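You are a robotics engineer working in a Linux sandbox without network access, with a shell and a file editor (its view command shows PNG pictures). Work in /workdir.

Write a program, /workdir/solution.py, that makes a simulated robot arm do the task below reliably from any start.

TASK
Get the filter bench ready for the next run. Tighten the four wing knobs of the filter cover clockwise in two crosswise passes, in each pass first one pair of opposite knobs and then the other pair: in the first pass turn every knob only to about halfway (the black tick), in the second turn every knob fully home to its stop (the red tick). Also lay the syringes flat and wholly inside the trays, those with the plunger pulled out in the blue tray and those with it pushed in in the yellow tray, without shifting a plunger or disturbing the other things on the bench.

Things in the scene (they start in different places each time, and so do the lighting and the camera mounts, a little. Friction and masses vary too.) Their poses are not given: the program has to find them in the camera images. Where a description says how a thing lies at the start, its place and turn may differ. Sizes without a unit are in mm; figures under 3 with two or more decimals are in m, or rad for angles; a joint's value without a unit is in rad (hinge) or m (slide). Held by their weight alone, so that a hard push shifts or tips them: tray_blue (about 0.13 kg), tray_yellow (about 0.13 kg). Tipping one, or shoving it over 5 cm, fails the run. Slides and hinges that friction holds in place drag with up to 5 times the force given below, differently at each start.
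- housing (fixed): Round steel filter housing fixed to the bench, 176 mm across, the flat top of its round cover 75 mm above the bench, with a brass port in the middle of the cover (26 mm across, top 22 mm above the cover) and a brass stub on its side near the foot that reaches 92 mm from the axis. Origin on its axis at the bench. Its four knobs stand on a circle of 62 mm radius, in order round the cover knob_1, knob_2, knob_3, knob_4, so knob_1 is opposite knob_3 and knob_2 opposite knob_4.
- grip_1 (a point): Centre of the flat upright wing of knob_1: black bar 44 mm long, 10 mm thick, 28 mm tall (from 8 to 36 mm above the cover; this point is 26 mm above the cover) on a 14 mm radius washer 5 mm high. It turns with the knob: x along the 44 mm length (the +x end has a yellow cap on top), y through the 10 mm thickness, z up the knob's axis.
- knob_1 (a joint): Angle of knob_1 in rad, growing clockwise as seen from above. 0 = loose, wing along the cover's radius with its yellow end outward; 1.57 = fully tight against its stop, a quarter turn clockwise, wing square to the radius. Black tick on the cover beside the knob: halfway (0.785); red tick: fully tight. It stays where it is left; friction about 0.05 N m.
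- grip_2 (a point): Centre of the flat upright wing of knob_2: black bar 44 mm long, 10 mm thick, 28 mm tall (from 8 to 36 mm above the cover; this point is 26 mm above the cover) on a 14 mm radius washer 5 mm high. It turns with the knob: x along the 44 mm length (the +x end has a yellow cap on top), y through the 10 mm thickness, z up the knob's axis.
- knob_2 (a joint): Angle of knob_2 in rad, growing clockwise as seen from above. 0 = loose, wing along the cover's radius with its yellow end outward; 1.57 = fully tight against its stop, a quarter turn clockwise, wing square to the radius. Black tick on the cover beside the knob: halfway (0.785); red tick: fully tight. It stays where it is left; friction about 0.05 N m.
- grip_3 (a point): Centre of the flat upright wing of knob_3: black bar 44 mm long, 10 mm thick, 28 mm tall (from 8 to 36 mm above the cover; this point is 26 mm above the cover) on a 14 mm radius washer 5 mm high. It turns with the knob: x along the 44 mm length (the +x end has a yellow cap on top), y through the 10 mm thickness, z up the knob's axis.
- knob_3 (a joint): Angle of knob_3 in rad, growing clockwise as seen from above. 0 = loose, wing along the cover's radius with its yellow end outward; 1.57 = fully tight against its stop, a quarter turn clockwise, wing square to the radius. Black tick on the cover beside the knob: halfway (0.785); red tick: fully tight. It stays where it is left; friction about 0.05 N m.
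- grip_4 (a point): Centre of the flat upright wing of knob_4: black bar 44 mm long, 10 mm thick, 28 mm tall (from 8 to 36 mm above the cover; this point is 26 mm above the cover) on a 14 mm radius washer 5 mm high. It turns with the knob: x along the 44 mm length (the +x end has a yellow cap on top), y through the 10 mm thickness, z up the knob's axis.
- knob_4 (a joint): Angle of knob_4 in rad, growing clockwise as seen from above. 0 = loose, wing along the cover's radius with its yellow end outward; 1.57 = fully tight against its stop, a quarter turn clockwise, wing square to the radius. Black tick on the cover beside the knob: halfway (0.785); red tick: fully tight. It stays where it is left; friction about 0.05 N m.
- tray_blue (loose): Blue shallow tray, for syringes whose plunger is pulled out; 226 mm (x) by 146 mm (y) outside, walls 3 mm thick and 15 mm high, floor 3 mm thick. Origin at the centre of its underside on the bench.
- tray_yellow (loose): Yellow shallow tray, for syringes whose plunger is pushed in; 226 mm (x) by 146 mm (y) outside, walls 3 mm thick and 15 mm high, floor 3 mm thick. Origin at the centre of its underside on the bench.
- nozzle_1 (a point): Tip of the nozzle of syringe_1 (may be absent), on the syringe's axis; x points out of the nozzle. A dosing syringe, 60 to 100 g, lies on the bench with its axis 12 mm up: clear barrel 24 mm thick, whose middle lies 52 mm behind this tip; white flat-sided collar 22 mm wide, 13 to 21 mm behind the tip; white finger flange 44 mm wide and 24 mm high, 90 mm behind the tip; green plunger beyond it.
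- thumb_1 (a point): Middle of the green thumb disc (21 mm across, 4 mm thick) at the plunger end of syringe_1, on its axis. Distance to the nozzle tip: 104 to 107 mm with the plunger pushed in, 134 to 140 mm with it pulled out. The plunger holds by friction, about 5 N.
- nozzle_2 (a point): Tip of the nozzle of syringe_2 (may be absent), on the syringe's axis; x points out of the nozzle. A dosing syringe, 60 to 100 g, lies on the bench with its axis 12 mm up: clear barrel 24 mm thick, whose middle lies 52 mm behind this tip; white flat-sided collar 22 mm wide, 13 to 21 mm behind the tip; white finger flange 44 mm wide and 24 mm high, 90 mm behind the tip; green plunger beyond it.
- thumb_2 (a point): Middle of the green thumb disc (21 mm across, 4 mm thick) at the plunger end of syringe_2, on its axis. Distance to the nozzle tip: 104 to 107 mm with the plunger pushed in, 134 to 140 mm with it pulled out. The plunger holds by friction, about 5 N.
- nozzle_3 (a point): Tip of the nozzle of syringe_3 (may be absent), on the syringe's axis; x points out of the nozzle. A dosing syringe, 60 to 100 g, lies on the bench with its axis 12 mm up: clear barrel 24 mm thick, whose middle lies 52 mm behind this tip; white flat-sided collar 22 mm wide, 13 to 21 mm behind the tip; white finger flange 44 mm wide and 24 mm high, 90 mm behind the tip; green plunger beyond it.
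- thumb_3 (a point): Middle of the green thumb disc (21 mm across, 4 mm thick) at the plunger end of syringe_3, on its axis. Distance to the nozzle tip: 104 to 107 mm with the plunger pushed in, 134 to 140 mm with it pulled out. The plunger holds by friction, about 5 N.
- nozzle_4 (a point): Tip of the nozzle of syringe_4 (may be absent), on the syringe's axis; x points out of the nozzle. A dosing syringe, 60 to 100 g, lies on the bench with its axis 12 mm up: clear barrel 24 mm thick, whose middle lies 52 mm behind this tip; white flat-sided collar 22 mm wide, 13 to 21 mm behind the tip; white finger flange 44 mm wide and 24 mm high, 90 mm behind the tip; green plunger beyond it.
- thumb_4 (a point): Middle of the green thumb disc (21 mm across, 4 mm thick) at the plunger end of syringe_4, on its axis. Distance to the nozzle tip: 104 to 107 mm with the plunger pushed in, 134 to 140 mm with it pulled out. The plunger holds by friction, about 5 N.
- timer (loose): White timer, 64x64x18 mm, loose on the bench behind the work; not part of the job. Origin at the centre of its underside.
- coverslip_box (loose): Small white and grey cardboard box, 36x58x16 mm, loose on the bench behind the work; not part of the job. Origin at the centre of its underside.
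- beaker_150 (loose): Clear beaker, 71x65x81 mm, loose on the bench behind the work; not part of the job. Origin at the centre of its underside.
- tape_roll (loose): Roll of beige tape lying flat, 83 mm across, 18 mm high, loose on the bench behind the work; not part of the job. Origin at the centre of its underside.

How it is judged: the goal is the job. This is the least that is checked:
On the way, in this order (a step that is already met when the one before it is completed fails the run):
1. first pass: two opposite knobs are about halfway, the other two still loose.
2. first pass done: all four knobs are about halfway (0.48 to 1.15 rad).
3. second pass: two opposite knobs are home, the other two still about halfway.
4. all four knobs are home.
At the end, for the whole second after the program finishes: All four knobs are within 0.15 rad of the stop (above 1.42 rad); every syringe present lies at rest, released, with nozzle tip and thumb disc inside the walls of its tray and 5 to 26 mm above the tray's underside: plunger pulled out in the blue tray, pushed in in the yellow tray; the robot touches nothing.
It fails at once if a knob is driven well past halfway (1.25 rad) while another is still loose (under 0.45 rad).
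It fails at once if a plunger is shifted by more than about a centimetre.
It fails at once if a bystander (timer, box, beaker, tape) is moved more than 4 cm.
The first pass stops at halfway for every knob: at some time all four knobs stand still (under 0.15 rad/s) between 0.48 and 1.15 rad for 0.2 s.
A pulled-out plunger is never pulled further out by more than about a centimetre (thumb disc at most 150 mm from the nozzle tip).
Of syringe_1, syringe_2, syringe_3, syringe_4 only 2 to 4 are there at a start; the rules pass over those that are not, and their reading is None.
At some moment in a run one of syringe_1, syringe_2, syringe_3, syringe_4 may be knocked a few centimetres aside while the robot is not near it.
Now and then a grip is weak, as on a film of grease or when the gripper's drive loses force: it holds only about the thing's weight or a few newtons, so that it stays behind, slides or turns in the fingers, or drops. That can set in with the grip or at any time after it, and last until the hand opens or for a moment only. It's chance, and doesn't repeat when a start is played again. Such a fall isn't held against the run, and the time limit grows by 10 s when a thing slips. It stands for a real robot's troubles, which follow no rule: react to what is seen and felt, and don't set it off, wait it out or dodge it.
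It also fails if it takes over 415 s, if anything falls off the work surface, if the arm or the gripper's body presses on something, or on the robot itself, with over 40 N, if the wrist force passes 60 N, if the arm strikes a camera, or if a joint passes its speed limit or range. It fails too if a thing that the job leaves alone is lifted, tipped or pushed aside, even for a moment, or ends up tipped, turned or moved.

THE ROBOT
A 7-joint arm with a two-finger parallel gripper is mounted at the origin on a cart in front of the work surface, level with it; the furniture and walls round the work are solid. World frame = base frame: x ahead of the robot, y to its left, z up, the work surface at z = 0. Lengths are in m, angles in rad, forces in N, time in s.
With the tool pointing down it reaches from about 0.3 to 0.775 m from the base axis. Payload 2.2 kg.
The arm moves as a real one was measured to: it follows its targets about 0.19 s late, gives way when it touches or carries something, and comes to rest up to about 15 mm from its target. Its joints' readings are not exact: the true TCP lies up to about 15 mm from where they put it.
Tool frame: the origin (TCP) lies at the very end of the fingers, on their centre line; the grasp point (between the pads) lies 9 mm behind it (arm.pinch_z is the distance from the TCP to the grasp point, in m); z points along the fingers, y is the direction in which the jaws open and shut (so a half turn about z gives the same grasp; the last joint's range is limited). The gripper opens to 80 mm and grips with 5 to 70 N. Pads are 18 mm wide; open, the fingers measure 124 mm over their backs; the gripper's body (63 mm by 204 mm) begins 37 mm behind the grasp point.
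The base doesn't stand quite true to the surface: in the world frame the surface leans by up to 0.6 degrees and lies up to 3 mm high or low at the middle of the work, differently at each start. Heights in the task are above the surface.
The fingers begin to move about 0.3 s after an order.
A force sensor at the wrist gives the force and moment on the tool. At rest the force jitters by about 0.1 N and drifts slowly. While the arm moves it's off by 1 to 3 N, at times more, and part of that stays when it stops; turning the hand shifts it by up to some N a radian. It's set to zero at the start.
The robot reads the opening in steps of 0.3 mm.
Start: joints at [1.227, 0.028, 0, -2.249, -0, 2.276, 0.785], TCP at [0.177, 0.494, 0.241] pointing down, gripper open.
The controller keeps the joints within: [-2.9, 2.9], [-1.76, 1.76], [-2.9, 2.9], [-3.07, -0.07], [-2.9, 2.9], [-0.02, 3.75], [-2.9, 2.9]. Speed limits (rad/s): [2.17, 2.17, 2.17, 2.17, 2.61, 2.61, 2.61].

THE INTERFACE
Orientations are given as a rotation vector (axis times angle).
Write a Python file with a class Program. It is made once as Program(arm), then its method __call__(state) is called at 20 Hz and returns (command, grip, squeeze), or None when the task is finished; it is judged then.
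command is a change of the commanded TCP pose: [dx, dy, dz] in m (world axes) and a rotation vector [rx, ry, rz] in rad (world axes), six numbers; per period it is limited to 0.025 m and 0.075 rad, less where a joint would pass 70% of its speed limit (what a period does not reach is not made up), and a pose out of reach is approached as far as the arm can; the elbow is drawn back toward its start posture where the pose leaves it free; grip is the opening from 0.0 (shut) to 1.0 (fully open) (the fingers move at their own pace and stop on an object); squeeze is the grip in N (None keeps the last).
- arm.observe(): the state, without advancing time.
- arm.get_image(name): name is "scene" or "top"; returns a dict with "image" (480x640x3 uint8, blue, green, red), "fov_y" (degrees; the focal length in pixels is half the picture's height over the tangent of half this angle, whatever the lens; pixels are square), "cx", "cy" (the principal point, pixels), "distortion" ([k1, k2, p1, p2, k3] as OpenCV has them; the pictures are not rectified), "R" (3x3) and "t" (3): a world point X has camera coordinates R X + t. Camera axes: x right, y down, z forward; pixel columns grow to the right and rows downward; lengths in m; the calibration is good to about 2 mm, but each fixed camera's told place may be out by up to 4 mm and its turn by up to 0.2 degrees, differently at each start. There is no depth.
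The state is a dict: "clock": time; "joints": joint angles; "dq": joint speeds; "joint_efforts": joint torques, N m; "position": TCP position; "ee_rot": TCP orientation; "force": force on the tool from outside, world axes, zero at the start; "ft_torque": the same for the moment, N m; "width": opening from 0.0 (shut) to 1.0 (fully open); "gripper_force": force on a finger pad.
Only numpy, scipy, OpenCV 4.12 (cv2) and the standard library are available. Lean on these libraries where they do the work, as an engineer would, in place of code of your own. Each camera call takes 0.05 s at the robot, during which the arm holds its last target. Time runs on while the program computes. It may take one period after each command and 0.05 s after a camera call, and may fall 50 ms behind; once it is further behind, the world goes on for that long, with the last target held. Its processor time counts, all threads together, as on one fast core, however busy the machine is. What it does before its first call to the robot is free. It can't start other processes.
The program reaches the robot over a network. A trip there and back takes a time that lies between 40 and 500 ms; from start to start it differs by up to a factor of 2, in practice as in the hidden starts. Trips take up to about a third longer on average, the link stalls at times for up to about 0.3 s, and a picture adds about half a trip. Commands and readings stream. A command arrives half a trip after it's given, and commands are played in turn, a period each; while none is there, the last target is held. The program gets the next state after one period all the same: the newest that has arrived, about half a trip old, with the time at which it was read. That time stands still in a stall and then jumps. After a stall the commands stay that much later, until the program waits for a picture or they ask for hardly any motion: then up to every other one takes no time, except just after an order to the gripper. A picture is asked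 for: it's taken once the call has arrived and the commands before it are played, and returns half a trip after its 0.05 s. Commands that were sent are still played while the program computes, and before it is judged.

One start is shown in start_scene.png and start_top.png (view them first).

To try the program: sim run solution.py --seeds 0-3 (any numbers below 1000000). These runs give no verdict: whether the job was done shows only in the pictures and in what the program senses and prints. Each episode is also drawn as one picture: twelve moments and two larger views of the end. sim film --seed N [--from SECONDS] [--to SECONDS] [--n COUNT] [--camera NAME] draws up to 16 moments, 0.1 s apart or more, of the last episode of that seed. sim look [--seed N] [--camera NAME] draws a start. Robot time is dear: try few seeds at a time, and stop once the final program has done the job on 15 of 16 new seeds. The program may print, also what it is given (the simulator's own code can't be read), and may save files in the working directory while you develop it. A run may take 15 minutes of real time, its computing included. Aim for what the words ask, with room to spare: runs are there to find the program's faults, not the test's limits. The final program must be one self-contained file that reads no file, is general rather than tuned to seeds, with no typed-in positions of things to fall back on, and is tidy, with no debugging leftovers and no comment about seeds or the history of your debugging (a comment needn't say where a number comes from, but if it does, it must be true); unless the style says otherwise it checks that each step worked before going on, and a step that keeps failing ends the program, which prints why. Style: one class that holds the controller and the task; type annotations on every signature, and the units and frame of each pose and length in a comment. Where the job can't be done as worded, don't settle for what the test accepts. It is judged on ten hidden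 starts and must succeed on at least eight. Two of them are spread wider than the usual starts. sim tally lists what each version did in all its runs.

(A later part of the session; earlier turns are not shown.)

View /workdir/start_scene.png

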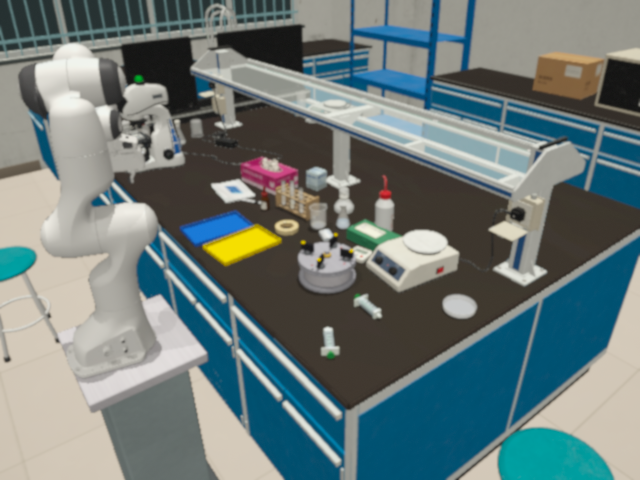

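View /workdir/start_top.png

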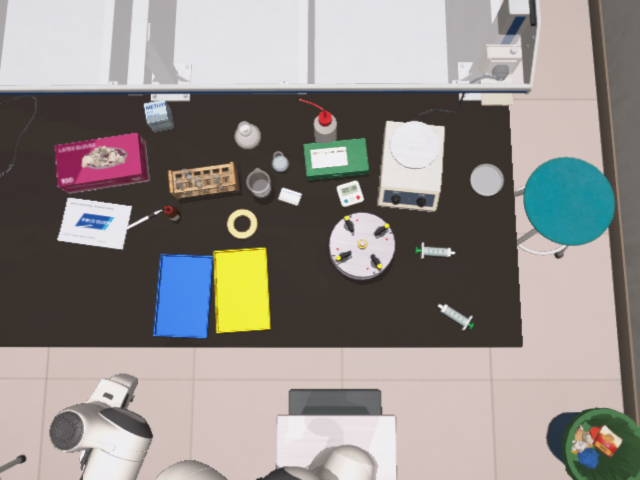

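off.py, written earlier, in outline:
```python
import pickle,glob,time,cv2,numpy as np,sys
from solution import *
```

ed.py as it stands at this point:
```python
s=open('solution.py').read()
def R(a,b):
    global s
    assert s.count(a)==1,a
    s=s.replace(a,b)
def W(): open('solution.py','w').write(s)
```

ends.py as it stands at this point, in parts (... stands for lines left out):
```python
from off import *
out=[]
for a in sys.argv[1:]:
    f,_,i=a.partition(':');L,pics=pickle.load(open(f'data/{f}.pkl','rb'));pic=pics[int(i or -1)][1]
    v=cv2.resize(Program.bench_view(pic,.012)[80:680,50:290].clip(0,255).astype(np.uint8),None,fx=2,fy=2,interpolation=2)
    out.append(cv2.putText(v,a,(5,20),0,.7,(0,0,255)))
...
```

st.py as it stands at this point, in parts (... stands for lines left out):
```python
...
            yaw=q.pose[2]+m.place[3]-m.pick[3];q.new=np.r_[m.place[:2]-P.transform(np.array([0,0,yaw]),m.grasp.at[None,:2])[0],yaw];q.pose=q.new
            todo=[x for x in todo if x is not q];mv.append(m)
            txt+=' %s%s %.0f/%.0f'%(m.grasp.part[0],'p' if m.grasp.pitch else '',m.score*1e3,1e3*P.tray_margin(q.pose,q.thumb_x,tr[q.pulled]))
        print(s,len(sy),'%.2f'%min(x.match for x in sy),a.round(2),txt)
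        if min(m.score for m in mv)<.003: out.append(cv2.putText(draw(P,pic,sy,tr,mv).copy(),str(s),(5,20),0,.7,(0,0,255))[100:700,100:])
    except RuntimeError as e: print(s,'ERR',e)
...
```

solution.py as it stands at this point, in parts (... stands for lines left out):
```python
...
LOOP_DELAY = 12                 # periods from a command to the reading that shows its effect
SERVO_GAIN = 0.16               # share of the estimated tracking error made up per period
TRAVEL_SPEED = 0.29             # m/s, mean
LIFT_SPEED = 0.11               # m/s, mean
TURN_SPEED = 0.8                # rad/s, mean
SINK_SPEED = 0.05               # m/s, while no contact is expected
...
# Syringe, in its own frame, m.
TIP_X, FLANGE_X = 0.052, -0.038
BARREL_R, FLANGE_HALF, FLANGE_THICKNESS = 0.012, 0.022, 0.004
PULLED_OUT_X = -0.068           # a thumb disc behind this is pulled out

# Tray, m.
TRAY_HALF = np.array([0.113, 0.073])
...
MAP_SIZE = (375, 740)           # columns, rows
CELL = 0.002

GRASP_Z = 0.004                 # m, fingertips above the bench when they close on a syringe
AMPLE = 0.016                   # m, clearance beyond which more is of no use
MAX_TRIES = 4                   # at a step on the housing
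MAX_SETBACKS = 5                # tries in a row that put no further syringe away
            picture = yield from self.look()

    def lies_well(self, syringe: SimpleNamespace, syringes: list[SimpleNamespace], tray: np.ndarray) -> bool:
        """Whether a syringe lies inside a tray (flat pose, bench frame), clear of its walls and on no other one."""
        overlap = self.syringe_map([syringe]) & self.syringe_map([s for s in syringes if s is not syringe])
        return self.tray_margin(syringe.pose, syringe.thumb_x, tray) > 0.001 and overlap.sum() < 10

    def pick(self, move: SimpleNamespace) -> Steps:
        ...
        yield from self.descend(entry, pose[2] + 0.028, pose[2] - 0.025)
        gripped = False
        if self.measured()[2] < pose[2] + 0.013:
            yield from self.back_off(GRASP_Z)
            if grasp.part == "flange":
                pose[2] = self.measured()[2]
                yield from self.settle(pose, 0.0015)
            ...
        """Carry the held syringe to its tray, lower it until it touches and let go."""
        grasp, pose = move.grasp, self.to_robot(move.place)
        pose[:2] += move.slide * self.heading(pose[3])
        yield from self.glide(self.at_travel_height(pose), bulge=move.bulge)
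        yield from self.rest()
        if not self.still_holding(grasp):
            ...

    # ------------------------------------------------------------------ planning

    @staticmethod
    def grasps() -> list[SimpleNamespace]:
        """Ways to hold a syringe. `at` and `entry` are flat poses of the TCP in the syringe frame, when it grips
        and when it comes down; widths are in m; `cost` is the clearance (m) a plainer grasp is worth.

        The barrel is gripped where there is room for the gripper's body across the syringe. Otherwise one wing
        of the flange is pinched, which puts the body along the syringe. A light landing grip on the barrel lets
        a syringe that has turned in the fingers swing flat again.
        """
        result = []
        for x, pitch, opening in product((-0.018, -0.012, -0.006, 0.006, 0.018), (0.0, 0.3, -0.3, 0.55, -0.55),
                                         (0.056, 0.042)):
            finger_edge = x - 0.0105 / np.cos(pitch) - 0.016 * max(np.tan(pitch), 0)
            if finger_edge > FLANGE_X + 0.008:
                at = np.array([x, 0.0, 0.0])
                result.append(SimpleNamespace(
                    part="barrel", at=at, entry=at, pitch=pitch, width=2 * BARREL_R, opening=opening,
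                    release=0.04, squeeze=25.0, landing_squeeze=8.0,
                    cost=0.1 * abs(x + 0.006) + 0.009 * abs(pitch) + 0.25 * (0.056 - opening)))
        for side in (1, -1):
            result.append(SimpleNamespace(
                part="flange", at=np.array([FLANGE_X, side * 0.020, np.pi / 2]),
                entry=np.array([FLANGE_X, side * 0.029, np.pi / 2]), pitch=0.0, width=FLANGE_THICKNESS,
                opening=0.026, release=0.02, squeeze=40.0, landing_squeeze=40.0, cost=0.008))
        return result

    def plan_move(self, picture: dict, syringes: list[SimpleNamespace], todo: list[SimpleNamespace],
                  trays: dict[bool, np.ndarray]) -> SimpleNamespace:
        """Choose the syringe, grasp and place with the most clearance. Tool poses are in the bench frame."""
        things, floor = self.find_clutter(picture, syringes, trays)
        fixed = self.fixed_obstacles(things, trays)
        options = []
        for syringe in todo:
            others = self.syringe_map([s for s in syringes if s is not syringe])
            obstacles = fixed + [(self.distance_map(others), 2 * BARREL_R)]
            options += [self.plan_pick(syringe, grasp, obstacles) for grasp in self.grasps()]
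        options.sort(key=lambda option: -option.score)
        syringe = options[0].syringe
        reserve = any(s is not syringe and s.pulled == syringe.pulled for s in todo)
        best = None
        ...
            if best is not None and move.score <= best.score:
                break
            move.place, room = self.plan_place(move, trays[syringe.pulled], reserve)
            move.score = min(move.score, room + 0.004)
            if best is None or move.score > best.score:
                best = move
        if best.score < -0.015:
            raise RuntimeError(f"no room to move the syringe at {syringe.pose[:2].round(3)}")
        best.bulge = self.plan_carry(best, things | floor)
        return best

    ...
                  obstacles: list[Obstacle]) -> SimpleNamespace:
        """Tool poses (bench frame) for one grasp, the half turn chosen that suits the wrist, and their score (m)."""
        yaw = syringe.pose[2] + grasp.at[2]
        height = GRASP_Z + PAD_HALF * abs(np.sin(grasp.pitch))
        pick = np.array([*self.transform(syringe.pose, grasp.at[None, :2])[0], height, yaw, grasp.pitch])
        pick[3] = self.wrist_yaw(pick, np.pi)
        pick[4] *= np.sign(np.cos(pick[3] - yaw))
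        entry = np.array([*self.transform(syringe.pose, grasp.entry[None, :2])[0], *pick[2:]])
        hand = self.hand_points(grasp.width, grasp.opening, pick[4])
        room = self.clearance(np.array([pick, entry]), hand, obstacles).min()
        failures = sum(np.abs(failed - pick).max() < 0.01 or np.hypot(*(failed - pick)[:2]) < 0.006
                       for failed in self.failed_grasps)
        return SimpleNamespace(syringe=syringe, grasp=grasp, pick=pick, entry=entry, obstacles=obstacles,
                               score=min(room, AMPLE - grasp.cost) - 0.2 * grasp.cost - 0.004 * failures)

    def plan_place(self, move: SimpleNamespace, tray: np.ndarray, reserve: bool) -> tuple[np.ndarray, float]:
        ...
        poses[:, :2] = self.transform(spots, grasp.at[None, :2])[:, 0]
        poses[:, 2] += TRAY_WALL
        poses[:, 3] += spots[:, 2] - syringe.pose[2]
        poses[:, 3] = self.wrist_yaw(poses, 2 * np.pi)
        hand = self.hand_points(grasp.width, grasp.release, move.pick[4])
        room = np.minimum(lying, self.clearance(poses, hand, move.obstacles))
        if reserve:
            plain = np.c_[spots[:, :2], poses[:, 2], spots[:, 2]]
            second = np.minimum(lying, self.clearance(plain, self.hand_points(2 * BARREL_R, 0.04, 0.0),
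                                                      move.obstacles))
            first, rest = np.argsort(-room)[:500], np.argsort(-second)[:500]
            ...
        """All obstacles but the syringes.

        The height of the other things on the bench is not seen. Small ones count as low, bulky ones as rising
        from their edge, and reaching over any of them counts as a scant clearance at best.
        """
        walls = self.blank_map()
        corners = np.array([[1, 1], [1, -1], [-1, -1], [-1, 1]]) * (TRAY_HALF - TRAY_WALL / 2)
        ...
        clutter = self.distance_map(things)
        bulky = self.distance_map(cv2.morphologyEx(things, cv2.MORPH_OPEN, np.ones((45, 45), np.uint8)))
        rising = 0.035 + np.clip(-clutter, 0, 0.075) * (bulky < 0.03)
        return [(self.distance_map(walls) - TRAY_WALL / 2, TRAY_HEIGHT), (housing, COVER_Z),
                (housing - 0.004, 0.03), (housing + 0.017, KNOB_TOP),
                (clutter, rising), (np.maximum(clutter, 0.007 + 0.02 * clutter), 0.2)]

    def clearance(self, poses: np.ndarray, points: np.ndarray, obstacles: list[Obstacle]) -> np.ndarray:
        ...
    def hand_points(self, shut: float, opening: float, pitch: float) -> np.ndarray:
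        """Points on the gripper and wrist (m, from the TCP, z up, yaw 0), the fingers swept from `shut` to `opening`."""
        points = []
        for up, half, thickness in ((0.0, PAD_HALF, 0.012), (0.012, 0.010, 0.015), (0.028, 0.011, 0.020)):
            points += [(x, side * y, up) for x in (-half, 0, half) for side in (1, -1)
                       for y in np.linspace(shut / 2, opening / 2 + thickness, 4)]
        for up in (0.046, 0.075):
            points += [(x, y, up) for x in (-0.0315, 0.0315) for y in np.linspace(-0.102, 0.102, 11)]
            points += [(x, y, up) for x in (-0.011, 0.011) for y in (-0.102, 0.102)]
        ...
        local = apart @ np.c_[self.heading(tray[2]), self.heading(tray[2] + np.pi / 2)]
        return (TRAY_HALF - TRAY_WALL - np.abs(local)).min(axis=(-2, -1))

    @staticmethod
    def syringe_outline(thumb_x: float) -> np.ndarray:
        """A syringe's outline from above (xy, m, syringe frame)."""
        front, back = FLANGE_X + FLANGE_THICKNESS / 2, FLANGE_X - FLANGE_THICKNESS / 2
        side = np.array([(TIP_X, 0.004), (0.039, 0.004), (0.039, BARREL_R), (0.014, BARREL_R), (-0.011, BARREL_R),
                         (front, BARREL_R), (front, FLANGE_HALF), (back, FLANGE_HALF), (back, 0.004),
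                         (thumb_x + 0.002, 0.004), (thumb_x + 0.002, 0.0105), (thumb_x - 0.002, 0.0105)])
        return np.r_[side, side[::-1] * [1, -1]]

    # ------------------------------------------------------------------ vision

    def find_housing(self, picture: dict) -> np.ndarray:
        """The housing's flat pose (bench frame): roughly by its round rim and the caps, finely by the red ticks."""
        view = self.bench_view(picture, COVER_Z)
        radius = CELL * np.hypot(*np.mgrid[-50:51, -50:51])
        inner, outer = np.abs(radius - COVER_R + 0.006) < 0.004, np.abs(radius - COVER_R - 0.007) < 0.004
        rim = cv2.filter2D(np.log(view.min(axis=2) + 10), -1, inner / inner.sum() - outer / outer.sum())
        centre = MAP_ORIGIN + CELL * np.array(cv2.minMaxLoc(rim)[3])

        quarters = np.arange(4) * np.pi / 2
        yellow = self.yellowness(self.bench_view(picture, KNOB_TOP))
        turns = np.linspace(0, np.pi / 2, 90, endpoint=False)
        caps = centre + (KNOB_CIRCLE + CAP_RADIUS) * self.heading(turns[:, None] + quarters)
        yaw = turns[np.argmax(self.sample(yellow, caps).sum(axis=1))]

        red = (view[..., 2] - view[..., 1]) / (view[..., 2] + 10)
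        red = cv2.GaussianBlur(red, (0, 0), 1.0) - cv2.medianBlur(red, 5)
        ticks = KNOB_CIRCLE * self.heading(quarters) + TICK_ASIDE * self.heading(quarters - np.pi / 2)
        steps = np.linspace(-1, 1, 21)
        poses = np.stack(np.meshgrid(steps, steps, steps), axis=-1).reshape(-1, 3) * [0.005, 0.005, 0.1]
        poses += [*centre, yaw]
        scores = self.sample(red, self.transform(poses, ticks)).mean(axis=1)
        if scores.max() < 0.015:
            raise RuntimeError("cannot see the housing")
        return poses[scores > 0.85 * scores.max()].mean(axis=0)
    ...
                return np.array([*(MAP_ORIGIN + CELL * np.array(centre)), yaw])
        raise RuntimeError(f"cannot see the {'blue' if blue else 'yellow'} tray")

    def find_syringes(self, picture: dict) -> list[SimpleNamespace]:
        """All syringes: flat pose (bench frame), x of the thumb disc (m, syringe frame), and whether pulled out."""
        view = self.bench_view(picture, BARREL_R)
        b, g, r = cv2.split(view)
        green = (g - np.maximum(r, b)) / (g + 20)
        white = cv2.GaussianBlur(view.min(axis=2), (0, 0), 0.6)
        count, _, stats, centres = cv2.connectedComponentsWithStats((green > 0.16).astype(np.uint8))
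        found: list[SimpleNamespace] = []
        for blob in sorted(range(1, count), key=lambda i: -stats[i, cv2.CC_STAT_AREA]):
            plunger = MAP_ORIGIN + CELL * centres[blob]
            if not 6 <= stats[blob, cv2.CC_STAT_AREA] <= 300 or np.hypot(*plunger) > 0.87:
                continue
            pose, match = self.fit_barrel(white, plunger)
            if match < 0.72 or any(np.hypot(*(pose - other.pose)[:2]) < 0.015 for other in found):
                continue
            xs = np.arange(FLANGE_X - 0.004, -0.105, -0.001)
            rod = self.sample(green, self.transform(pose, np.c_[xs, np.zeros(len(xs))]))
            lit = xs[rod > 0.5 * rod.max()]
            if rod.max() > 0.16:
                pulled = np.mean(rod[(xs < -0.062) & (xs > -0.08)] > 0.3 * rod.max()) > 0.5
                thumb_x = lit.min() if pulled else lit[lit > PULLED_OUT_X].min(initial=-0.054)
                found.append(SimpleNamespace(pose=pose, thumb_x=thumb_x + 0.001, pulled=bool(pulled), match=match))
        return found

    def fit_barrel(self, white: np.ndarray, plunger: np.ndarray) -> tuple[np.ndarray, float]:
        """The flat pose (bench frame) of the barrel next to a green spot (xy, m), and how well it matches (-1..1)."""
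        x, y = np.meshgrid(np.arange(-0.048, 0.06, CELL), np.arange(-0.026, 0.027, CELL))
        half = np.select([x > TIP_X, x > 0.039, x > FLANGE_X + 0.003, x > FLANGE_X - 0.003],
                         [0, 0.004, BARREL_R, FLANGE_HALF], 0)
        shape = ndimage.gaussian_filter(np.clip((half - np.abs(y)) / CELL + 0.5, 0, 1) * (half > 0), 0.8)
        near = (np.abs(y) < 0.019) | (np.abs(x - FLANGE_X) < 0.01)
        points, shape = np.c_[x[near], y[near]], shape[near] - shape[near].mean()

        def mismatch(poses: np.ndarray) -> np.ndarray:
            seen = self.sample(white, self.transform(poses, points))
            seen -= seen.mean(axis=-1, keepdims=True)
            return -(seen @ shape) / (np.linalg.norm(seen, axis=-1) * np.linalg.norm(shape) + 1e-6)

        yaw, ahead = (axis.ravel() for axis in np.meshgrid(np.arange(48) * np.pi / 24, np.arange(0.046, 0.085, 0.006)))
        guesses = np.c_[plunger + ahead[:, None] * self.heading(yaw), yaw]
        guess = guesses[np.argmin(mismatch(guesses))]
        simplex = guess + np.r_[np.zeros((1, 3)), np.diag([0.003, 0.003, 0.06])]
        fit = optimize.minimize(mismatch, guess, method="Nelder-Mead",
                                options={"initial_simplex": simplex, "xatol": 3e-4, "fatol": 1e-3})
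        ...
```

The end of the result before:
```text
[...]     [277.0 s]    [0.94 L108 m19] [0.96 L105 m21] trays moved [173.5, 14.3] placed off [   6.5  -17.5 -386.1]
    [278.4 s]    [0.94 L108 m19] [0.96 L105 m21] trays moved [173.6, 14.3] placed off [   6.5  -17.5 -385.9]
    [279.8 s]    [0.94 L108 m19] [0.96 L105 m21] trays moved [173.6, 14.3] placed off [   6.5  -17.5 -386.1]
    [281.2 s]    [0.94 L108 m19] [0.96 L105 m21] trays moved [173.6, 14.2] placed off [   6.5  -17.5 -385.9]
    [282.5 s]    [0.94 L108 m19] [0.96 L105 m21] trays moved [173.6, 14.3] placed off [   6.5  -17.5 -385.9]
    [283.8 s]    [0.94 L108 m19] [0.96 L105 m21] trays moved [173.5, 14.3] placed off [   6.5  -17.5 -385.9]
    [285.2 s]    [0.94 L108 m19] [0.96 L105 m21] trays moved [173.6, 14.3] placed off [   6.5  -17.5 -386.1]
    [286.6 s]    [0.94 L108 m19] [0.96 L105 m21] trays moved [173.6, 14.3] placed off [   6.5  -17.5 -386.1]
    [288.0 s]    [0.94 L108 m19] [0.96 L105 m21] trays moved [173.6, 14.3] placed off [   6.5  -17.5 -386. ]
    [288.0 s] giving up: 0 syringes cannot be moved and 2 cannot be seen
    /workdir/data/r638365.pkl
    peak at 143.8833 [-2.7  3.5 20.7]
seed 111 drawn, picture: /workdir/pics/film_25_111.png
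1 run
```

```bash
cd /workdir; cat > seq.py <<'E'
from off import *
L,pics=pickle.load(open(f'data/{sys.argv[1]}.pkl','rb'));out=[]
for i in map(int,sys.argv[2:]):
    t,pic=pics[i];v=cv2.resize(Program.bench_view(pic,.012)[200:600,40:320].clip(0,255).astype(np.uint8),None,fx=1.7,fy=1.7,interpolation=2)
    out.append(cv2.putText(v,'%d t=%.0f'%(i,t),(5,20),0,.7,(0,0,255)))
out+=[out[0]*0]*(-len(out)%4)
cv2.imwrite('m.png',np.vstack([np.hstack(out[i:i+4]) for i in range(0,len(out),4)]))
E
mv seq.py sq.py; python3 sq.py r638365 2 3 4 5 8 9 11 13
```

View /workdir/m.png

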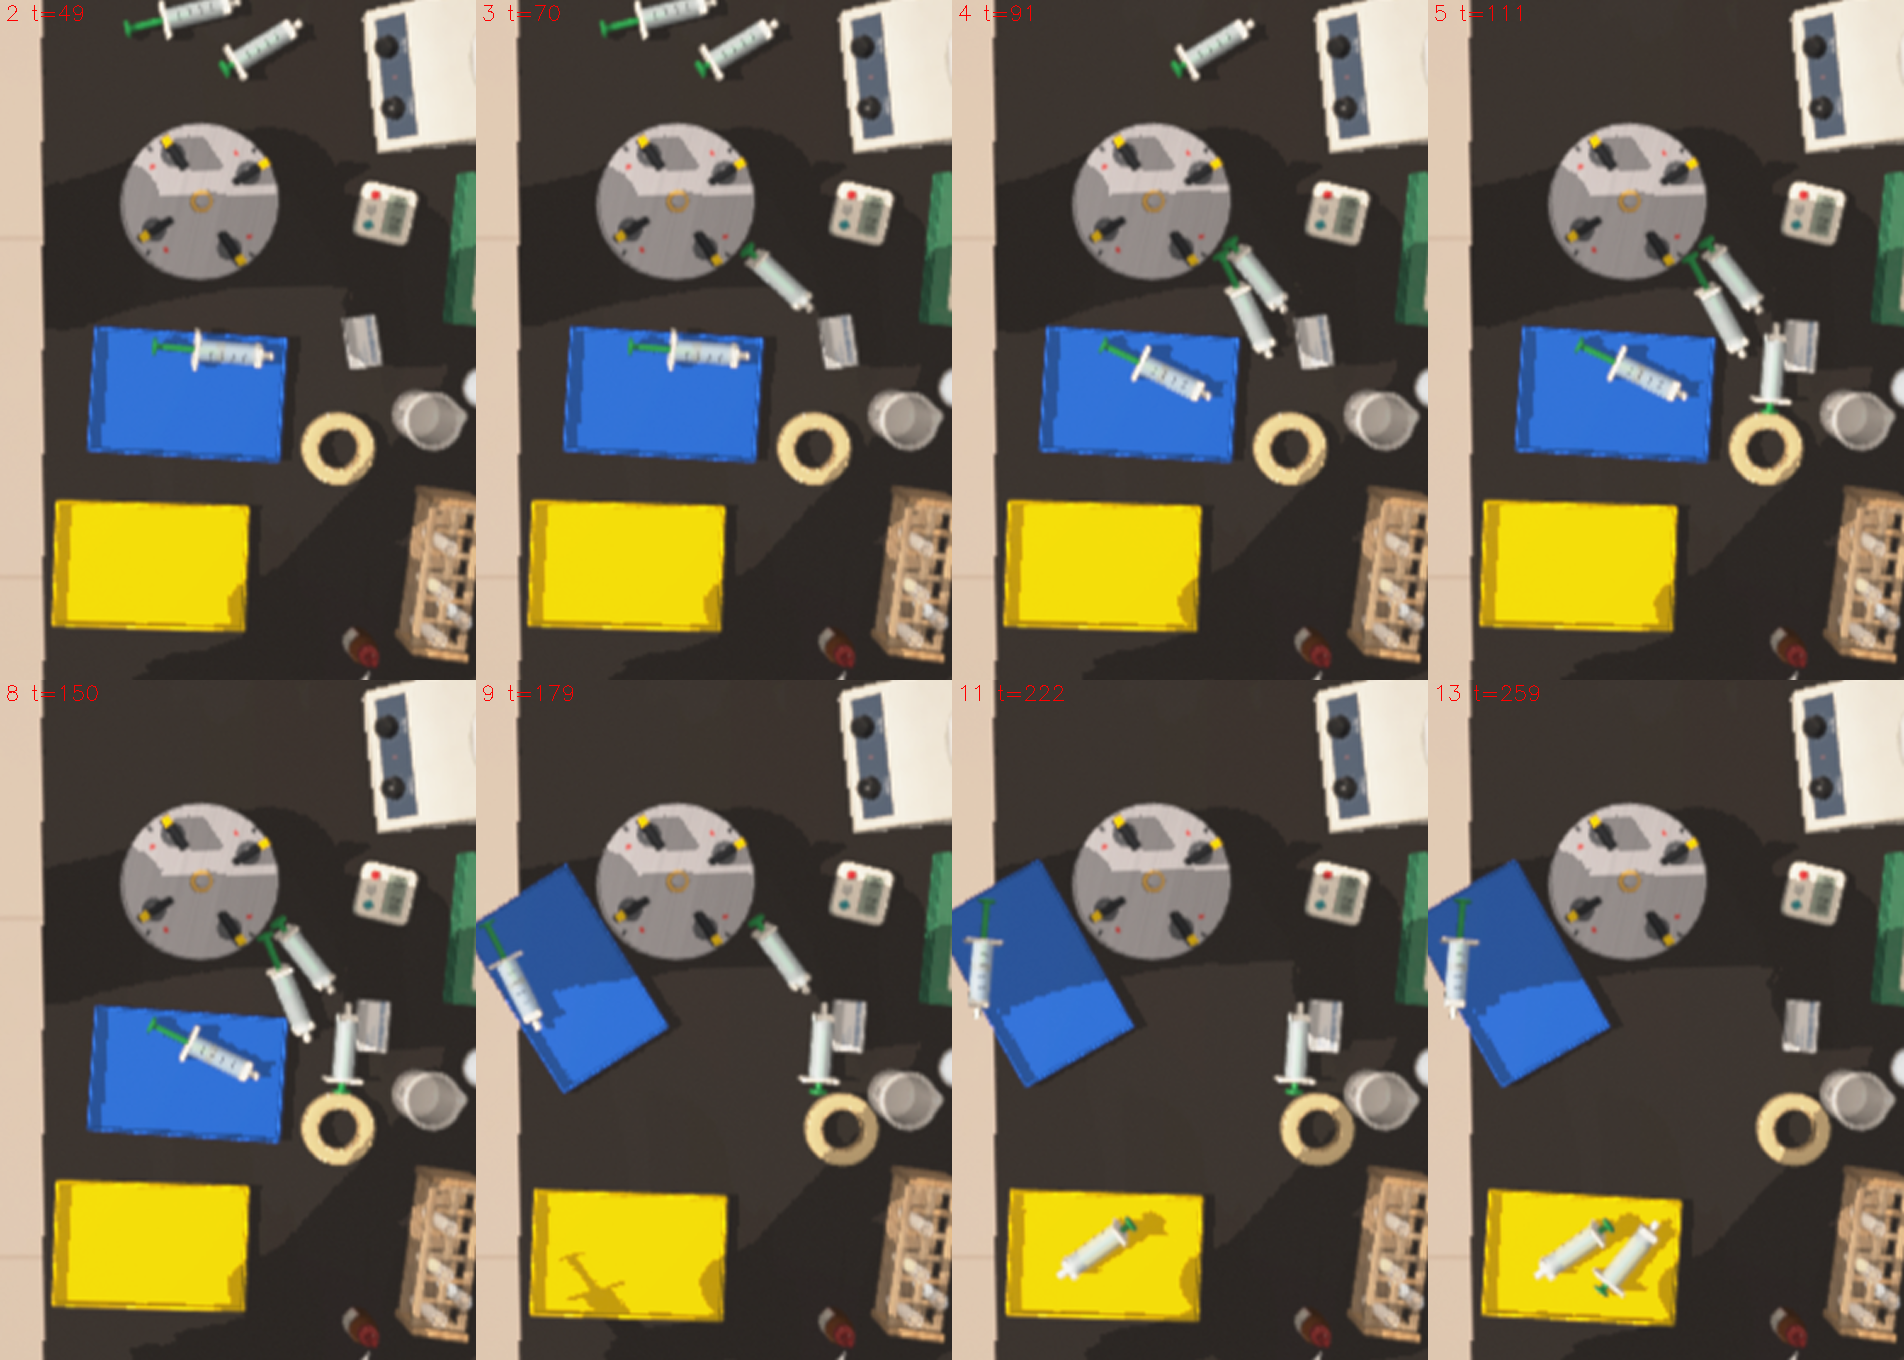

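```bash
cd /workdir; cp data/r638365.pkl data/drops.pkl; python3 - <<'E'
from ed import *
import ed
a=ed.s.index('    def find_syringes(');b=ed.s.index('    def fit_barrel(')
R(ed.s[a:b],'''    def find_syringes(self, picture: dict) -> list[SimpleNamespace]:
        """All syringes: flat pose (bench frame), x of the thumb disc (m, syringe frame), whether the plunger is
        pulled out, and whether the syringe stands on the narrow edge of its flange, as it may after a fall."""
        view = self.bench_view(picture, BARREL_R)
        b, g, r = cv2.split(view)
        green = (g - np.maximum(r, b)) / (g + 20)
        white = cv2.GaussianBlur(view.min(axis=2), (0, 0), 0.6)
        found: list[SimpleNamespace] = []
        unexplained = (green > 0.16).astype(np.uint8)
        for _ in range(2):                      # the second round parts plungers that touch
            count, labels, stats, centres = cv2.connectedComponentsWithStats(unexplained)
            unexplained = self.blank_map()
            for blob in sorted(range(1, count), key=lambda i: -stats[i, cv2.CC_STAT_AREA]):
                plunger = MAP_ORIGIN + CELL * centres[blob]
                if not 6 <= stats[blob, cv2.CC_STAT_AREA] <= 400 or np.hypot(*plunger) > 0.85:
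                    continue
                syringe = self.read_syringe(white, green, plunger)
                if syringe and all(np.hypot(*(syringe.pose - other.pose)[:2]) > 0.015 for other in found):
                    found.append(syringe)
                    unexplained[labels == blob] = 1
            unexplained[cv2.dilate(self.syringe_map(found), np.ones((3, 3), np.uint8)) > 0] = 0
        return found

    def read_syringe(self, white: np.ndarray, green: np.ndarray, plunger: np.ndarray) -> Optional[SimpleNamespace]:
        """The syringe, if there is one, that a green spot (xy, m, bench frame) belongs to."""
        pose, match = self.fit_barrel(white, plunger)
        xs = np.arange(FLANGE_X - 0.004, -0.095, -0.001)
        rod = self.sample(green, self.transform(pose, np.c_[xs, np.zeros(len(xs))]))
        if match < 0.72 or rod.max() < 0.16:
            return None
        pulled = bool(np.mean(rod[(xs < -0.062) & (xs > -0.08)] > 0.3 * rod.max()) > 0.7)
        lit = xs[(rod > 0.5 * rod.max()) & (pulled | (xs > -0.06))]
        thumb_x = lit.min(initial=-0.082 if pulled else -0.053) + 0.001

        xs = FLANGE_X + np.linspace(-0.009, 0.009, 19)
        wings = [self.sample(white, self.transform(pose, np.c_[xs, np.full(len(xs), y)])) for y in (-0.018, 0.018)]
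        barrel = self.sample(white, self.transform(pose, np.c_[xs + 0.025, np.zeros(len(xs))])).mean()
        contrast = min((wing[5:-5].max() - wing.min()) / max(barrel - wing.min(), 20) for wing in wings)
        return SimpleNamespace(pose=pose, thumb_x=thumb_x, pulled=pulled, on_edge=contrast < 0.25, match=match,
                               contrast=contrast)

''')
R("PULLED_OUT_X = -0.068           # a thumb disc behind this is pulled out\n","")
a=ed.s.index('    @staticmethod\n    def grasps(');b=ed.s.index('    def plan_move(')
R(ed.s[a:b],'''    @staticmethod
    def grasps(on_edge: bool) -> list[SimpleNamespace]:
        """Ways to hold a syringe.

        `at` is the flat pose of the TCP in the syringe frame; the hand comes down `sweep` (m) further along y.
        It touches down at the height `touch_z` (m) and backs off by `gap` (m). `pitch` is its tilt, to which
        `roll` is added on the way to the tray (rad). Widths are in m, and `cost` is the clearance (m) that a
        plainer grasp is worth.

        The barrel is gripped where there is room for the gripper's body across the syringe; the light grip on
        landing lets a syringe that has turned in the fingers swing flat again. Otherwise one wing of the flange
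        is pinched, which puts the body along the syringe. A syringe on edge is taken by its upper wing and set
        down so far rolled over that it falls flat.
        """
        barrel = dict(part="barrel", sweep=0.0, touch_z=0.0, gap=0.004, pitch=0.0, roll=0.0, width=2 * BARREL_R,
                      release=0.04, squeeze=25.0, landing_squeeze=8.0)
        flange = dict(barrel, part="flange", width=FLANGE_THICKNESS, opening=0.026, release=0.02, squeeze=40.0,
                      landing_squeeze=40.0, cost=0.008)
        if on_edge:
            options = [dict(flange, part="upper wing", at=np.array([FLANGE_X, 0.0, np.pi / 2]), touch_z=0.033,
                            gap=0.001, roll=roll, opening=0.02, cost=0.0) for roll in (0.9, -0.9)]
        else:
            options = [dict(flange, at=np.array([FLANGE_X, side * 0.02, np.pi / 2]), sweep=side * 0.009)
                       for side in (1, -1)]
            for x, pitch, opening in product((-0.018, -0.012, -0.006, 0.006, 0.018), (0.0, 0.3, -0.3, 0.55, -0.55),
                                             (0.056, 0.042)):
                finger_edge = x - 0.0105 / np.cos(pitch) - 0.016 * max(np.tan(pitch), 0)
                if finger_edge > FLANGE_X + 0.008:
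                    options.append(dict(barrel, at=np.array([x, 0.0, 0.0]), touch_z=PAD_HALF * abs(np.sin(pitch)),
                                        pitch=pitch, opening=opening,
                                        cost=0.1 * abs(x + 0.006) + 0.009 * abs(pitch) + 0.25 * (0.056 - opening)))
        return [SimpleNamespace(**option) for option in options]

''')
R("for grasp in self.grasps()]","for grasp in self.grasps(syringe.on_edge)]")
R('''        height = GRASP_Z + PAD_HALF * abs(np.sin(grasp.pitch))
        pick = np.array([*self.transform(syringe.pose, grasp.at[None, :2])[0], height, yaw, grasp.pitch])
''','''        grip_xy, entry_xy = self.transform(syringe.pose, grasp.at[:2] + np.array([[0, 0], [0, grasp.sweep]]))
        pick = np.array([*grip_xy, grasp.touch_z + grasp.gap, yaw, grasp.pitch])
''')
R("entry = np.array([*self.transform(syringe.pose, grasp.entry[None, :2])[0], *pick[2:]])","entry = np.r_[entry_xy, pick[2:]]")
R('''        failures = sum(np.abs(failed - pick).max() < 0.01 or np.hypot(*(failed - pick)[:2]) < 0.006
                       for failed in self.failed_grasps)
''','''        failures = sum(np.hypot(*(failed - pick)[:2]) < 0.005 for failed in self.failed_grasps)
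''')
R('''obstacles=obstacles,
                               score=''','''obstacles=obstacles, room=room,
                               score=''')
R("GRASP_Z = 0.004                 # m, fingertips above the bench when they close on a syringe\n","")
R("AMPLE = 0.016 ","NO_ROOM = -0.008                # m, clearance below which a move is not tried; the hand's model is on the large side\nAMPLE = 0.016 ")
R('''            yield from self.back_off(GRASP_Z)
            if grasp.part == "flange":''','''            yield from self.back_off(grasp.gap)
            if grasp.sweep:''')
R('''        poses[:, 3] = self.wrist_yaw(poses, 2 * np.pi)
        hand = self.hand_points(grasp.width, grasp.release, move.pick[4])
''','''        poses[:, 3] = self.wrist_yaw(poses, 2 * np.pi)
        poses[:, 4] += grasp.roll
        hand = self.hand_points(grasp.width, grasp.release, move.pick[4] + grasp.roll)
''')
R("plain = np.c_[spots[:, :2], poses[:, 2], spots[:, 2]]","plain = np.c_[spots[:, :2], np.full(len(spots), 2 * TRAY_WALL), spots[:, 2]]")
R("second = np.minimum(lying, self.clearance(plain, self","second = np.minimum(lying, self.clearance(plain, self")
R('''        options.sort(key=lambda option: -option.score)
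''','''        options = sorted((option for option in options if option.room > NO_ROOM), key=lambda option: -option.score)
        if not options:
            raise RuntimeError(f"no room to grip the syringe at {todo[0].pose[:2].round(3)}")
''')
R('''            move.score = min(move.score, room + 0.004)
            if best is None or move.score > best.score:
                best = move
        if best.score < -0.015:
            raise RuntimeError(f"no room to move the syringe at {syringe.pose[:2].round(3)}")
''','''            move.score = min(move.score, room + 0.004)
            if room > NO_ROOM and (best is None or move.score > best.score):
                best = move
        if best is None:
            raise RuntimeError(f"no room in the tray for the syringe at {syringe.pose[:2].round(3)}")
''')
R('''        return [(self.distance_map(walls) - TRAY_WALL / 2, TRAY_HEIGHT), (housing, COVER_Z),
                (housing - 0.004, 0.03), (housing + 0.017, KNOB_TOP),
''','''        loose = np.minimum(self.distance_map(walls) - TRAY_WALL / 2, clutter)
        return [(housing, COVER_Z), (housing - 0.004, 0.03), (housing + 0.017, KNOB_TOP),
                (np.minimum(loose, 6 * loose - 0.012), TRAY_HEIGHT + 0.003),
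''')
R('''counts as a scant clearance at best.
''','''counts as a scant clearance at best. A finger must not
        catch these or a tray's wall, so the clearance to them falls steeply close by.
''')
R('''        for up, half, thickness in ((0.0, PAD_HALF, 0.012), (0.012, 0.010, 0.015), (0.028, 0.011, 0.020)):
            points += [(x, side * y, up) for x in (-half, 0, half) for side in (1, -1)
                       for y in np.linspace(shut / 2, opening / 2 + thickness, 4)]
''','''        for up, half, thickness, n in ((0.0, PAD_HALF, 0.012, 6), (0.012, 0.010, 0.015, 3), (0.028, 0.011, 0.020, 3)):
            points += [(x, side * y, up) for x in np.linspace(-half, half, n) for side in (1, -1)
                       for y in np.linspace(shut / 2, opening / 2 + thickness, n)]
''')
R("yield from self.glide(self.at_travel_height(pose), bulge=move.bulge)","yield from self.glide(self.at_travel_height(pose), speed=CARRY_SPEED, bulge=move.bulge)")
R("LIFT_SPEED =","CARRY_SPEED = 0.2               # m/s, mean\nLIFT_SPEED =")
R('''        """Whether a syringe lies inside a tray (flat pose, bench frame), clear of its walls and on no other one."""''',
'''        """Whether a syringe lies flat in a tray (flat pose, bench frame), clear of its walls and on no other one."""''')
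R("        return self.tray_margin(syringe.pose, syringe.thumb_x, tray) > 0.001 and overlap.sum() < 10",
"        inside = self.tray_margin(syringe.pose, syringe.thumb_x, tray) > 0.001\n        return inside and not syringe.on_edge and overlap.sum() < 10")
W()
E
cat > rp.py <<'E'
from off import *
C=[]
for f in ['drops','r618793','r614070','r613326','r609916']:
    L,pics=pickle.load(open(f'data/{f}.pkl','rb'));P=Program(None);P.housing=P.find_housing(pics[0][1])
    for i,(t,pic) in enumerate(pics[:14]):
        sy=P.find_syringes(pic);txt=''
        if f=='drops' and i<9:
            tr={b:P.find_tray(pic,b) for b in(True,False)}
            for s in sy:
              if not P.lies_well(s,sy,tr[s.pulled]):
                try: m=P.plan_move(pic,sy,[s],tr);txt+=f' {m.grasp.part} {m.room*1e3:.0f}/{m.score*1e3:.0f};'
                except RuntimeError as e: txt+=str(e)
        print(f,i,' '.join(f'[{s.match:.2f} {s.contrast:.2f} L{(TIP_X-s.thumb_x)*1e3:.0f}]' for s in sy),txt)
E
python3 rp.py; sed -i "s/'%.2f'%min(x.match for x in sy)/'%.2f %.2f'%(min(x.match for x in sy),min(x.contrast for x in sy))/" st.py; python3 st.py | sed 's/\[.*\]//'
```

```text
drops 0 [0.92 1.22 L143] [0.94 1.10 L138] [0.94 1.07 L109] [0.96 0.78 L109]  barrel 26/16; barrel 17/16; barrel 12/11; barrel 42/16;
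drops 1 [0.91 1.23 L143] [0.94 1.09 L138] [0.94 1.07 L109] [0.97 0.78 L109]  barrel 40/16; barrel 17/16; barrel 12/11; barrel 26/16;
drops 2 [0.94 1.10 L138] [0.93 1.07 L139] [0.94 1.07 L108] [0.97 0.79 L109]  barrel 16/16; flange 23/6; barrel 12/11; barrel 42/16;
drops 3 [0.94 1.10 L138] [0.93 1.08 L140] [0.94 1.07 L108] [0.93 0.02 L110]  barrel 16/16; flange 23/6; barrel 12/11;no room to grip the syringe at [0.638 0.031]
drops 4 [0.87 0.01 L139] [0.94 1.17 L139] [0.94 1.07 L109] [0.91 0.04 L110] no room to grip the syringe at [0.631 0.075] barrel 36/16;no room to grip the syringe at [0.641 0.028]
drops 5 [0.91 0.01 L138] [0.94 1.17 L139] [0.93 0.03 L110] [0.89 0.69 L104] no room to grip the syringe at [0.626 0.076]no room to grip the syringe at [0.64  0.028] barrel 0/-0;
drops 6 [0.91 0.01 L138] [0.94 1.17 L139] [0.93 0.03 L110] [0.89 0.69 L104] no room to grip the syringe at [0.626 0.076]no room to grip the syringe at [0.64  0.028] barrel 0/-0;
drops 7 [0.91 0.01 L138] [0.94 1.17 L139] [0.93 0.04 L110] [0.89 0.69 L104] no room to grip the syringe at [0.626 0.076]no room to grip the syringe at [0.64  0.028] barrel 0/-0;
drops 8 [0.91 0.02 L139] [0.94 1.19 L140] [0.89 0.69 L104] [0.93 0.05 L110] no room to grip the syringe at [0.622 0.078] barrel 0/-0;no room to grip the syringe at [0.64  0.028]
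drops 9 [0.93 0.03 L110] [0.91 0.63 L138] [0.89 0.80 L107] 
drops 10 [0.91 0.63 L138] [0.90 0.80 L107] [0.94 0.21 L108] 
drops 11 [0.88 0.80 L107] [0.94 0.21 L108] 
drops 12 [0.94 0.64 L109] [0.93 0.20 L108] 
drops 13 [0.94 0.18 L108] [0.96 0.75 L104] 
r618793 0 [0.96 0.90 L143] [0.95 0.59 L144] [0.96 0.75 L109] [0.96 0.76 L109] 
r618793 1 [0.96 0.90 L143] [0.95 0.60 L144] [0.96 0.75 L109] [0.96 0.75 L109] 
r618793 2 [0.96 0.90 L143] [0.95 0.59 L144] [0.96 0.76 L109] [0.97 0.88 L107] 
r618793 3 [0.95 0.59 L144] [0.95 0.76 L140] [0.96 0.76 L109] [0.97 0.94 L108] 
r618793 4 [0.95 0.59 L144] [0.95 0.76 L140] [0.96 0.96 L107] [0.96 0.89 L106] 
r618793 5 [0.95 0.76 L140] [0.92 1.06 L140] [0.96 0.96 L107] [0.96 0.89 L106] 
r618793 6 [0.92 1.00 L139] [0.92 1.06 L140] [0.96 0.96 L107] [0.96 0.89 L106] 
r614070 0 [0.94 1.01 L142] [0.95 0.97 L140] [0.95 0.95 L109] [0.93 1.05 L107] 
r614070 1 [0.95 0.93 L142] [0.95 0.98 L140] [0.95 0.95 L109] [0.93 1.05 L107] 
r614070 2 [0.95 0.93 L142] [0.95 0.97 L140] [0.95 0.96 L109] [0.93 1.06 L107] 
r614070 3 [0.95 0.93 L142] [0.95 0.97 L140] [0.95 0.95 L109] [0.93 1.06 L107] 
r614070 4 [0.95 0.93 L142] [0.95 0.97 L140] [0.95 0.96 L109] [0.93 1.06 L107] 
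r614070 5 [0.95 0.93 L142] [0.95 0.97 L140] [0.95 0.96 L109] [0.94 1.01 L107] 
r614070 6 [0.95 0.93 L142] [0.95 0.98 L140] [0.95 0.96 L109] [0.93 1.02 L107] 
r614070 7 [0.95 0.93 L142] [0.95 0.98 L140] [0.93 1.03 L107] [0.94 0.99 L106] 
r614070 8 [0.95 0.93 L142] [0.95 0.98 L140] [0.94 0.99 L106] [0.94 1.00 L104] 
r614070 9 [0.95 0.97 L140] [0.93 1.02 L139] [0.94 0.99 L106] [0.94 1.00 L104] 
r614070 10 [0.93 1.02 L139] [0.94 1.07 L137] [0.94 1.00 L106] [0.94 1.00 L104] 
r613326 0 [0.96 0.94 L143] [0.97 0.99 L138] [0.97 0.88 L108] [0.96 0.91 L107] 
r613326 1 [0.96 0.94 L143] [0.97 0.99 L138] [0.97 0.88 L108] [0.96 0.91 L107] 
r613326 2 [0.96 0.86 L144] [0.97 0.99 L138] [0.97 0.87 L108] [0.96 0.92 L107] 
r613326 3 [0.96 0.87 L144] [0.97 0.99 L138] [0.97 0.88 L108] [0.96 0.92 L107] 
r613326 4 [0.96 0.87 L144] [0.97 0.99 L138] [0.97 0.87 L108] [0.96 0.91 L107] 
r613326 5 [0.97 0.99 L138] [0.93 1.01 L140] [0.97 0.87 L108] [0.96 0.92 L107] 
r613326 6 [0.97 0.99 L138] [0.93 1.02 L140] [0.96 0.91 L107] [0.95 1.00 L105] 
r613326 7 [0.93 1.02 L140] [0.93 1.01 L135] [0.96 0.91 L107] [0.95 1.00 L105] 
r613326 8 [0.93 1.01 L140] [0.93 1.00 L135] [0.95 1.00 L105] [0.95 0.95 L105] 
r609916 0 [0.92 1.12 L143] [0.95 0.52 L141] [0.88 1.24 L110] [0.94 1.27 L109] 
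r609916 1 [0.95 0.52 L141] [0.92 1.24 L142] [0.88 1.24 L110] [0.94 1.28 L109] 
r609916 2 [0.95 0.52 L141] [0.92 1.23 L142] [0.88 1.24 L110] [0.94 1.28 L109] 
r609916 3 [0.95 0.52 L141] [0.92 1.23 L142] [0.88 1.24 L110] [0.94 1.28 L109] 
r609916 4 [0.95 0.52 L141] [0.92 1.23 L142] [0.88 1.24 L110] [0.94 1.28 L109] 
r609916 5 [0.95 0.52 L141] [0.88 1.24 L110] [0.90 1.23 L140] [0.94 1.28 L109] 
r609916 6 [0.95 0.52 L141] [0.88 1.25 L108] [0.90 1.23 L140] [0.94 1.28 L109] 
r609916 7 [0.95 0.52 L141] [0.90 1.23 L140] [0.94 1.28 L109] [0.97 0.70 L104] 
r609916 8 [0.95 0.52 L141] [0.90 1.23 L140] [0.97 0.73 L106] [0.97 0.76 L104] 
r609916 9 [0.95 0.51 L142] [0.90 1.23 L140] [0.97 0.70 L107] [0.96 0.65 L104] 
r609916 10 [0.90 1.22 L140] [0.92 1.28 L139] [0.97 0.67 L107] [0.97 0.77 L104] 
100 3 0.95 0.74   b 16/38 b 16/22 f 6/24
101 2 0.96 0.82   b 16/38 b 16/32
102 2 0.94 0.95   b 16/38 b 16/32
103 2 0.97 0.91   b 16/25 b 16/32
104 4 0.92 0.95   b 16/16 b 16/23 b 16/16 f 6/12
105 4 0.97 0.83   b 16/17 b 16/17 b 16/23 f 6/21
106 2 0.94 0.88   b 16/24 b 16/48
107 3 0.96 0.93   b 16/38 b 16/21 b 16/20
108 3 0.94 0.99   b 16/31 b 15/12 bp 12/11
109 3 0.95 0.87   b 16/22 b 16/16 bp 6/26
110 2 0.91 0.95   b 16/37 b 16/32
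111 4 0.92 0.80   b 16/16 b 16/23 b 15/17 b 16/16
112 4 0.96 0.83   b 16/17 b 16/22 b 15/17 bp 11/18
113 3 0.96 0.82   b 15/13 b 14/14 b 16/29
114 3 0.97 0.91   b 16/17 b 15/17 b 16/31
115 4 0.96 0.86   b 16/17 b 16/17 b 16/17 b 15/17
116 2 0.96 0.93   b 16/38 f 6/36
117 4 0.95 0.72   b 16/17 b 16/20 b 16/16 f 5/12
118 2 0.97 0.90   b 16/22 f 6/21
119 3 0.93 0.91   b 16/12 bp 7/26 f 6/12
120 2 0.96 0.88   b 16/22 b 16/16
121 4 0.94 0.78   b 16/12 b 16/23 b 15/14 f 6/21
122 2 0.94 0.80   b 16/25 b 16/32
123 4 0.95 0.58   b 16/23 b 15/17 bp 13/16 bp 10/14
124 2 0.96 0.80   b 16/36 b 16/30
125 2 0.96 0.86   b 16/37 b 15/23
126 3 0.96 0.82   b 16/17 b 16/31 bp 12/15
127 4 0.95 0.89   b 16/12 b 14/11 b 16/22 b 16/17
128 2 0.93 0.76   b 16/11 b 15/11
129 3 0.95 0.83   b 16/39 b 16/23 bp 13/17
130 2 0.95 0.94   b 16/41 f 6/30
131 3 0.96 0.73   b 16/29 b 16/21 b 14/21
132 2 0.94 0.89   b 16/25 b 16/31
133 3 0.96 0.74   b 16/38 b 16/21 f 5/14
134 4 0.96 0.76   b 16/11 b 16/20 f 6/13 f 6/24
135 2 0.94 0.65   b 16/12 b 15/17
136 3 0.97 0.84   b 16/22 b 16/38 b 16/16
137 4 0.96 0.87   b 16/16 b 16/23 f 6/23 f -5/17
138 4 0.94 0.96   b 16/16 b 16/17 b 16/21 f 6/24
139 2 0.94 1.02   b 16/36 b 16/32
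140 3 0.92 0.95   b 16/35 b 16/22 f 6/20
141 2 0.94 0.92   b 15/33 bp 10/19
142 4 0.96 0.81   b 16/17 b 16/22 b 14/16 b 16/17
143 2 0.95 0.83   b 16/42 f 5/39
144 2 0.96 0.94   b 16/32 b 15/37
145 3 0.97 0.84   b 16/21 b 15/31 b 16/16
146 2 0.93 0.88   b 16/39 b 16/31
147 4 0.97 0.72   b 16/16 b 16/17 b 16/20 b 16/16
148 2 0.94 0.98   bp 9/30 f 4/36
149 4 0.94 0.87   b 16/15 b 16/18 b 16/23 b 16/18
150 2 0.98 0.90   b 16/36 b 16/31
151 4 0.88 0.53   b 14/11 b 16/23 f 6/17 f 1/11
152 3 0.96 0.85   b 16/29 b 16/21 b 15/21
153 2 0.95 0.72   b 16/21 b 16/20
154 4 0.91 0.81   b 16/17 b 15/17 b 16/21 f 6/21
155 4 0.96 0.86   b 16/17 b 16/20 b 16/15 bp 11/17
156 2 0.94 1.11   b 16/32 b 13/39
157 4 0.92 0.92   b 16/17 b 15/17 b 13/23 b 7/17
158 4 0.95 0.81   b 16/11 b 16/17 b 16/23 bp 10/20
159 4 0.96 0.81   b 16/17 b 16/18 b 11/12 b 14/11
```

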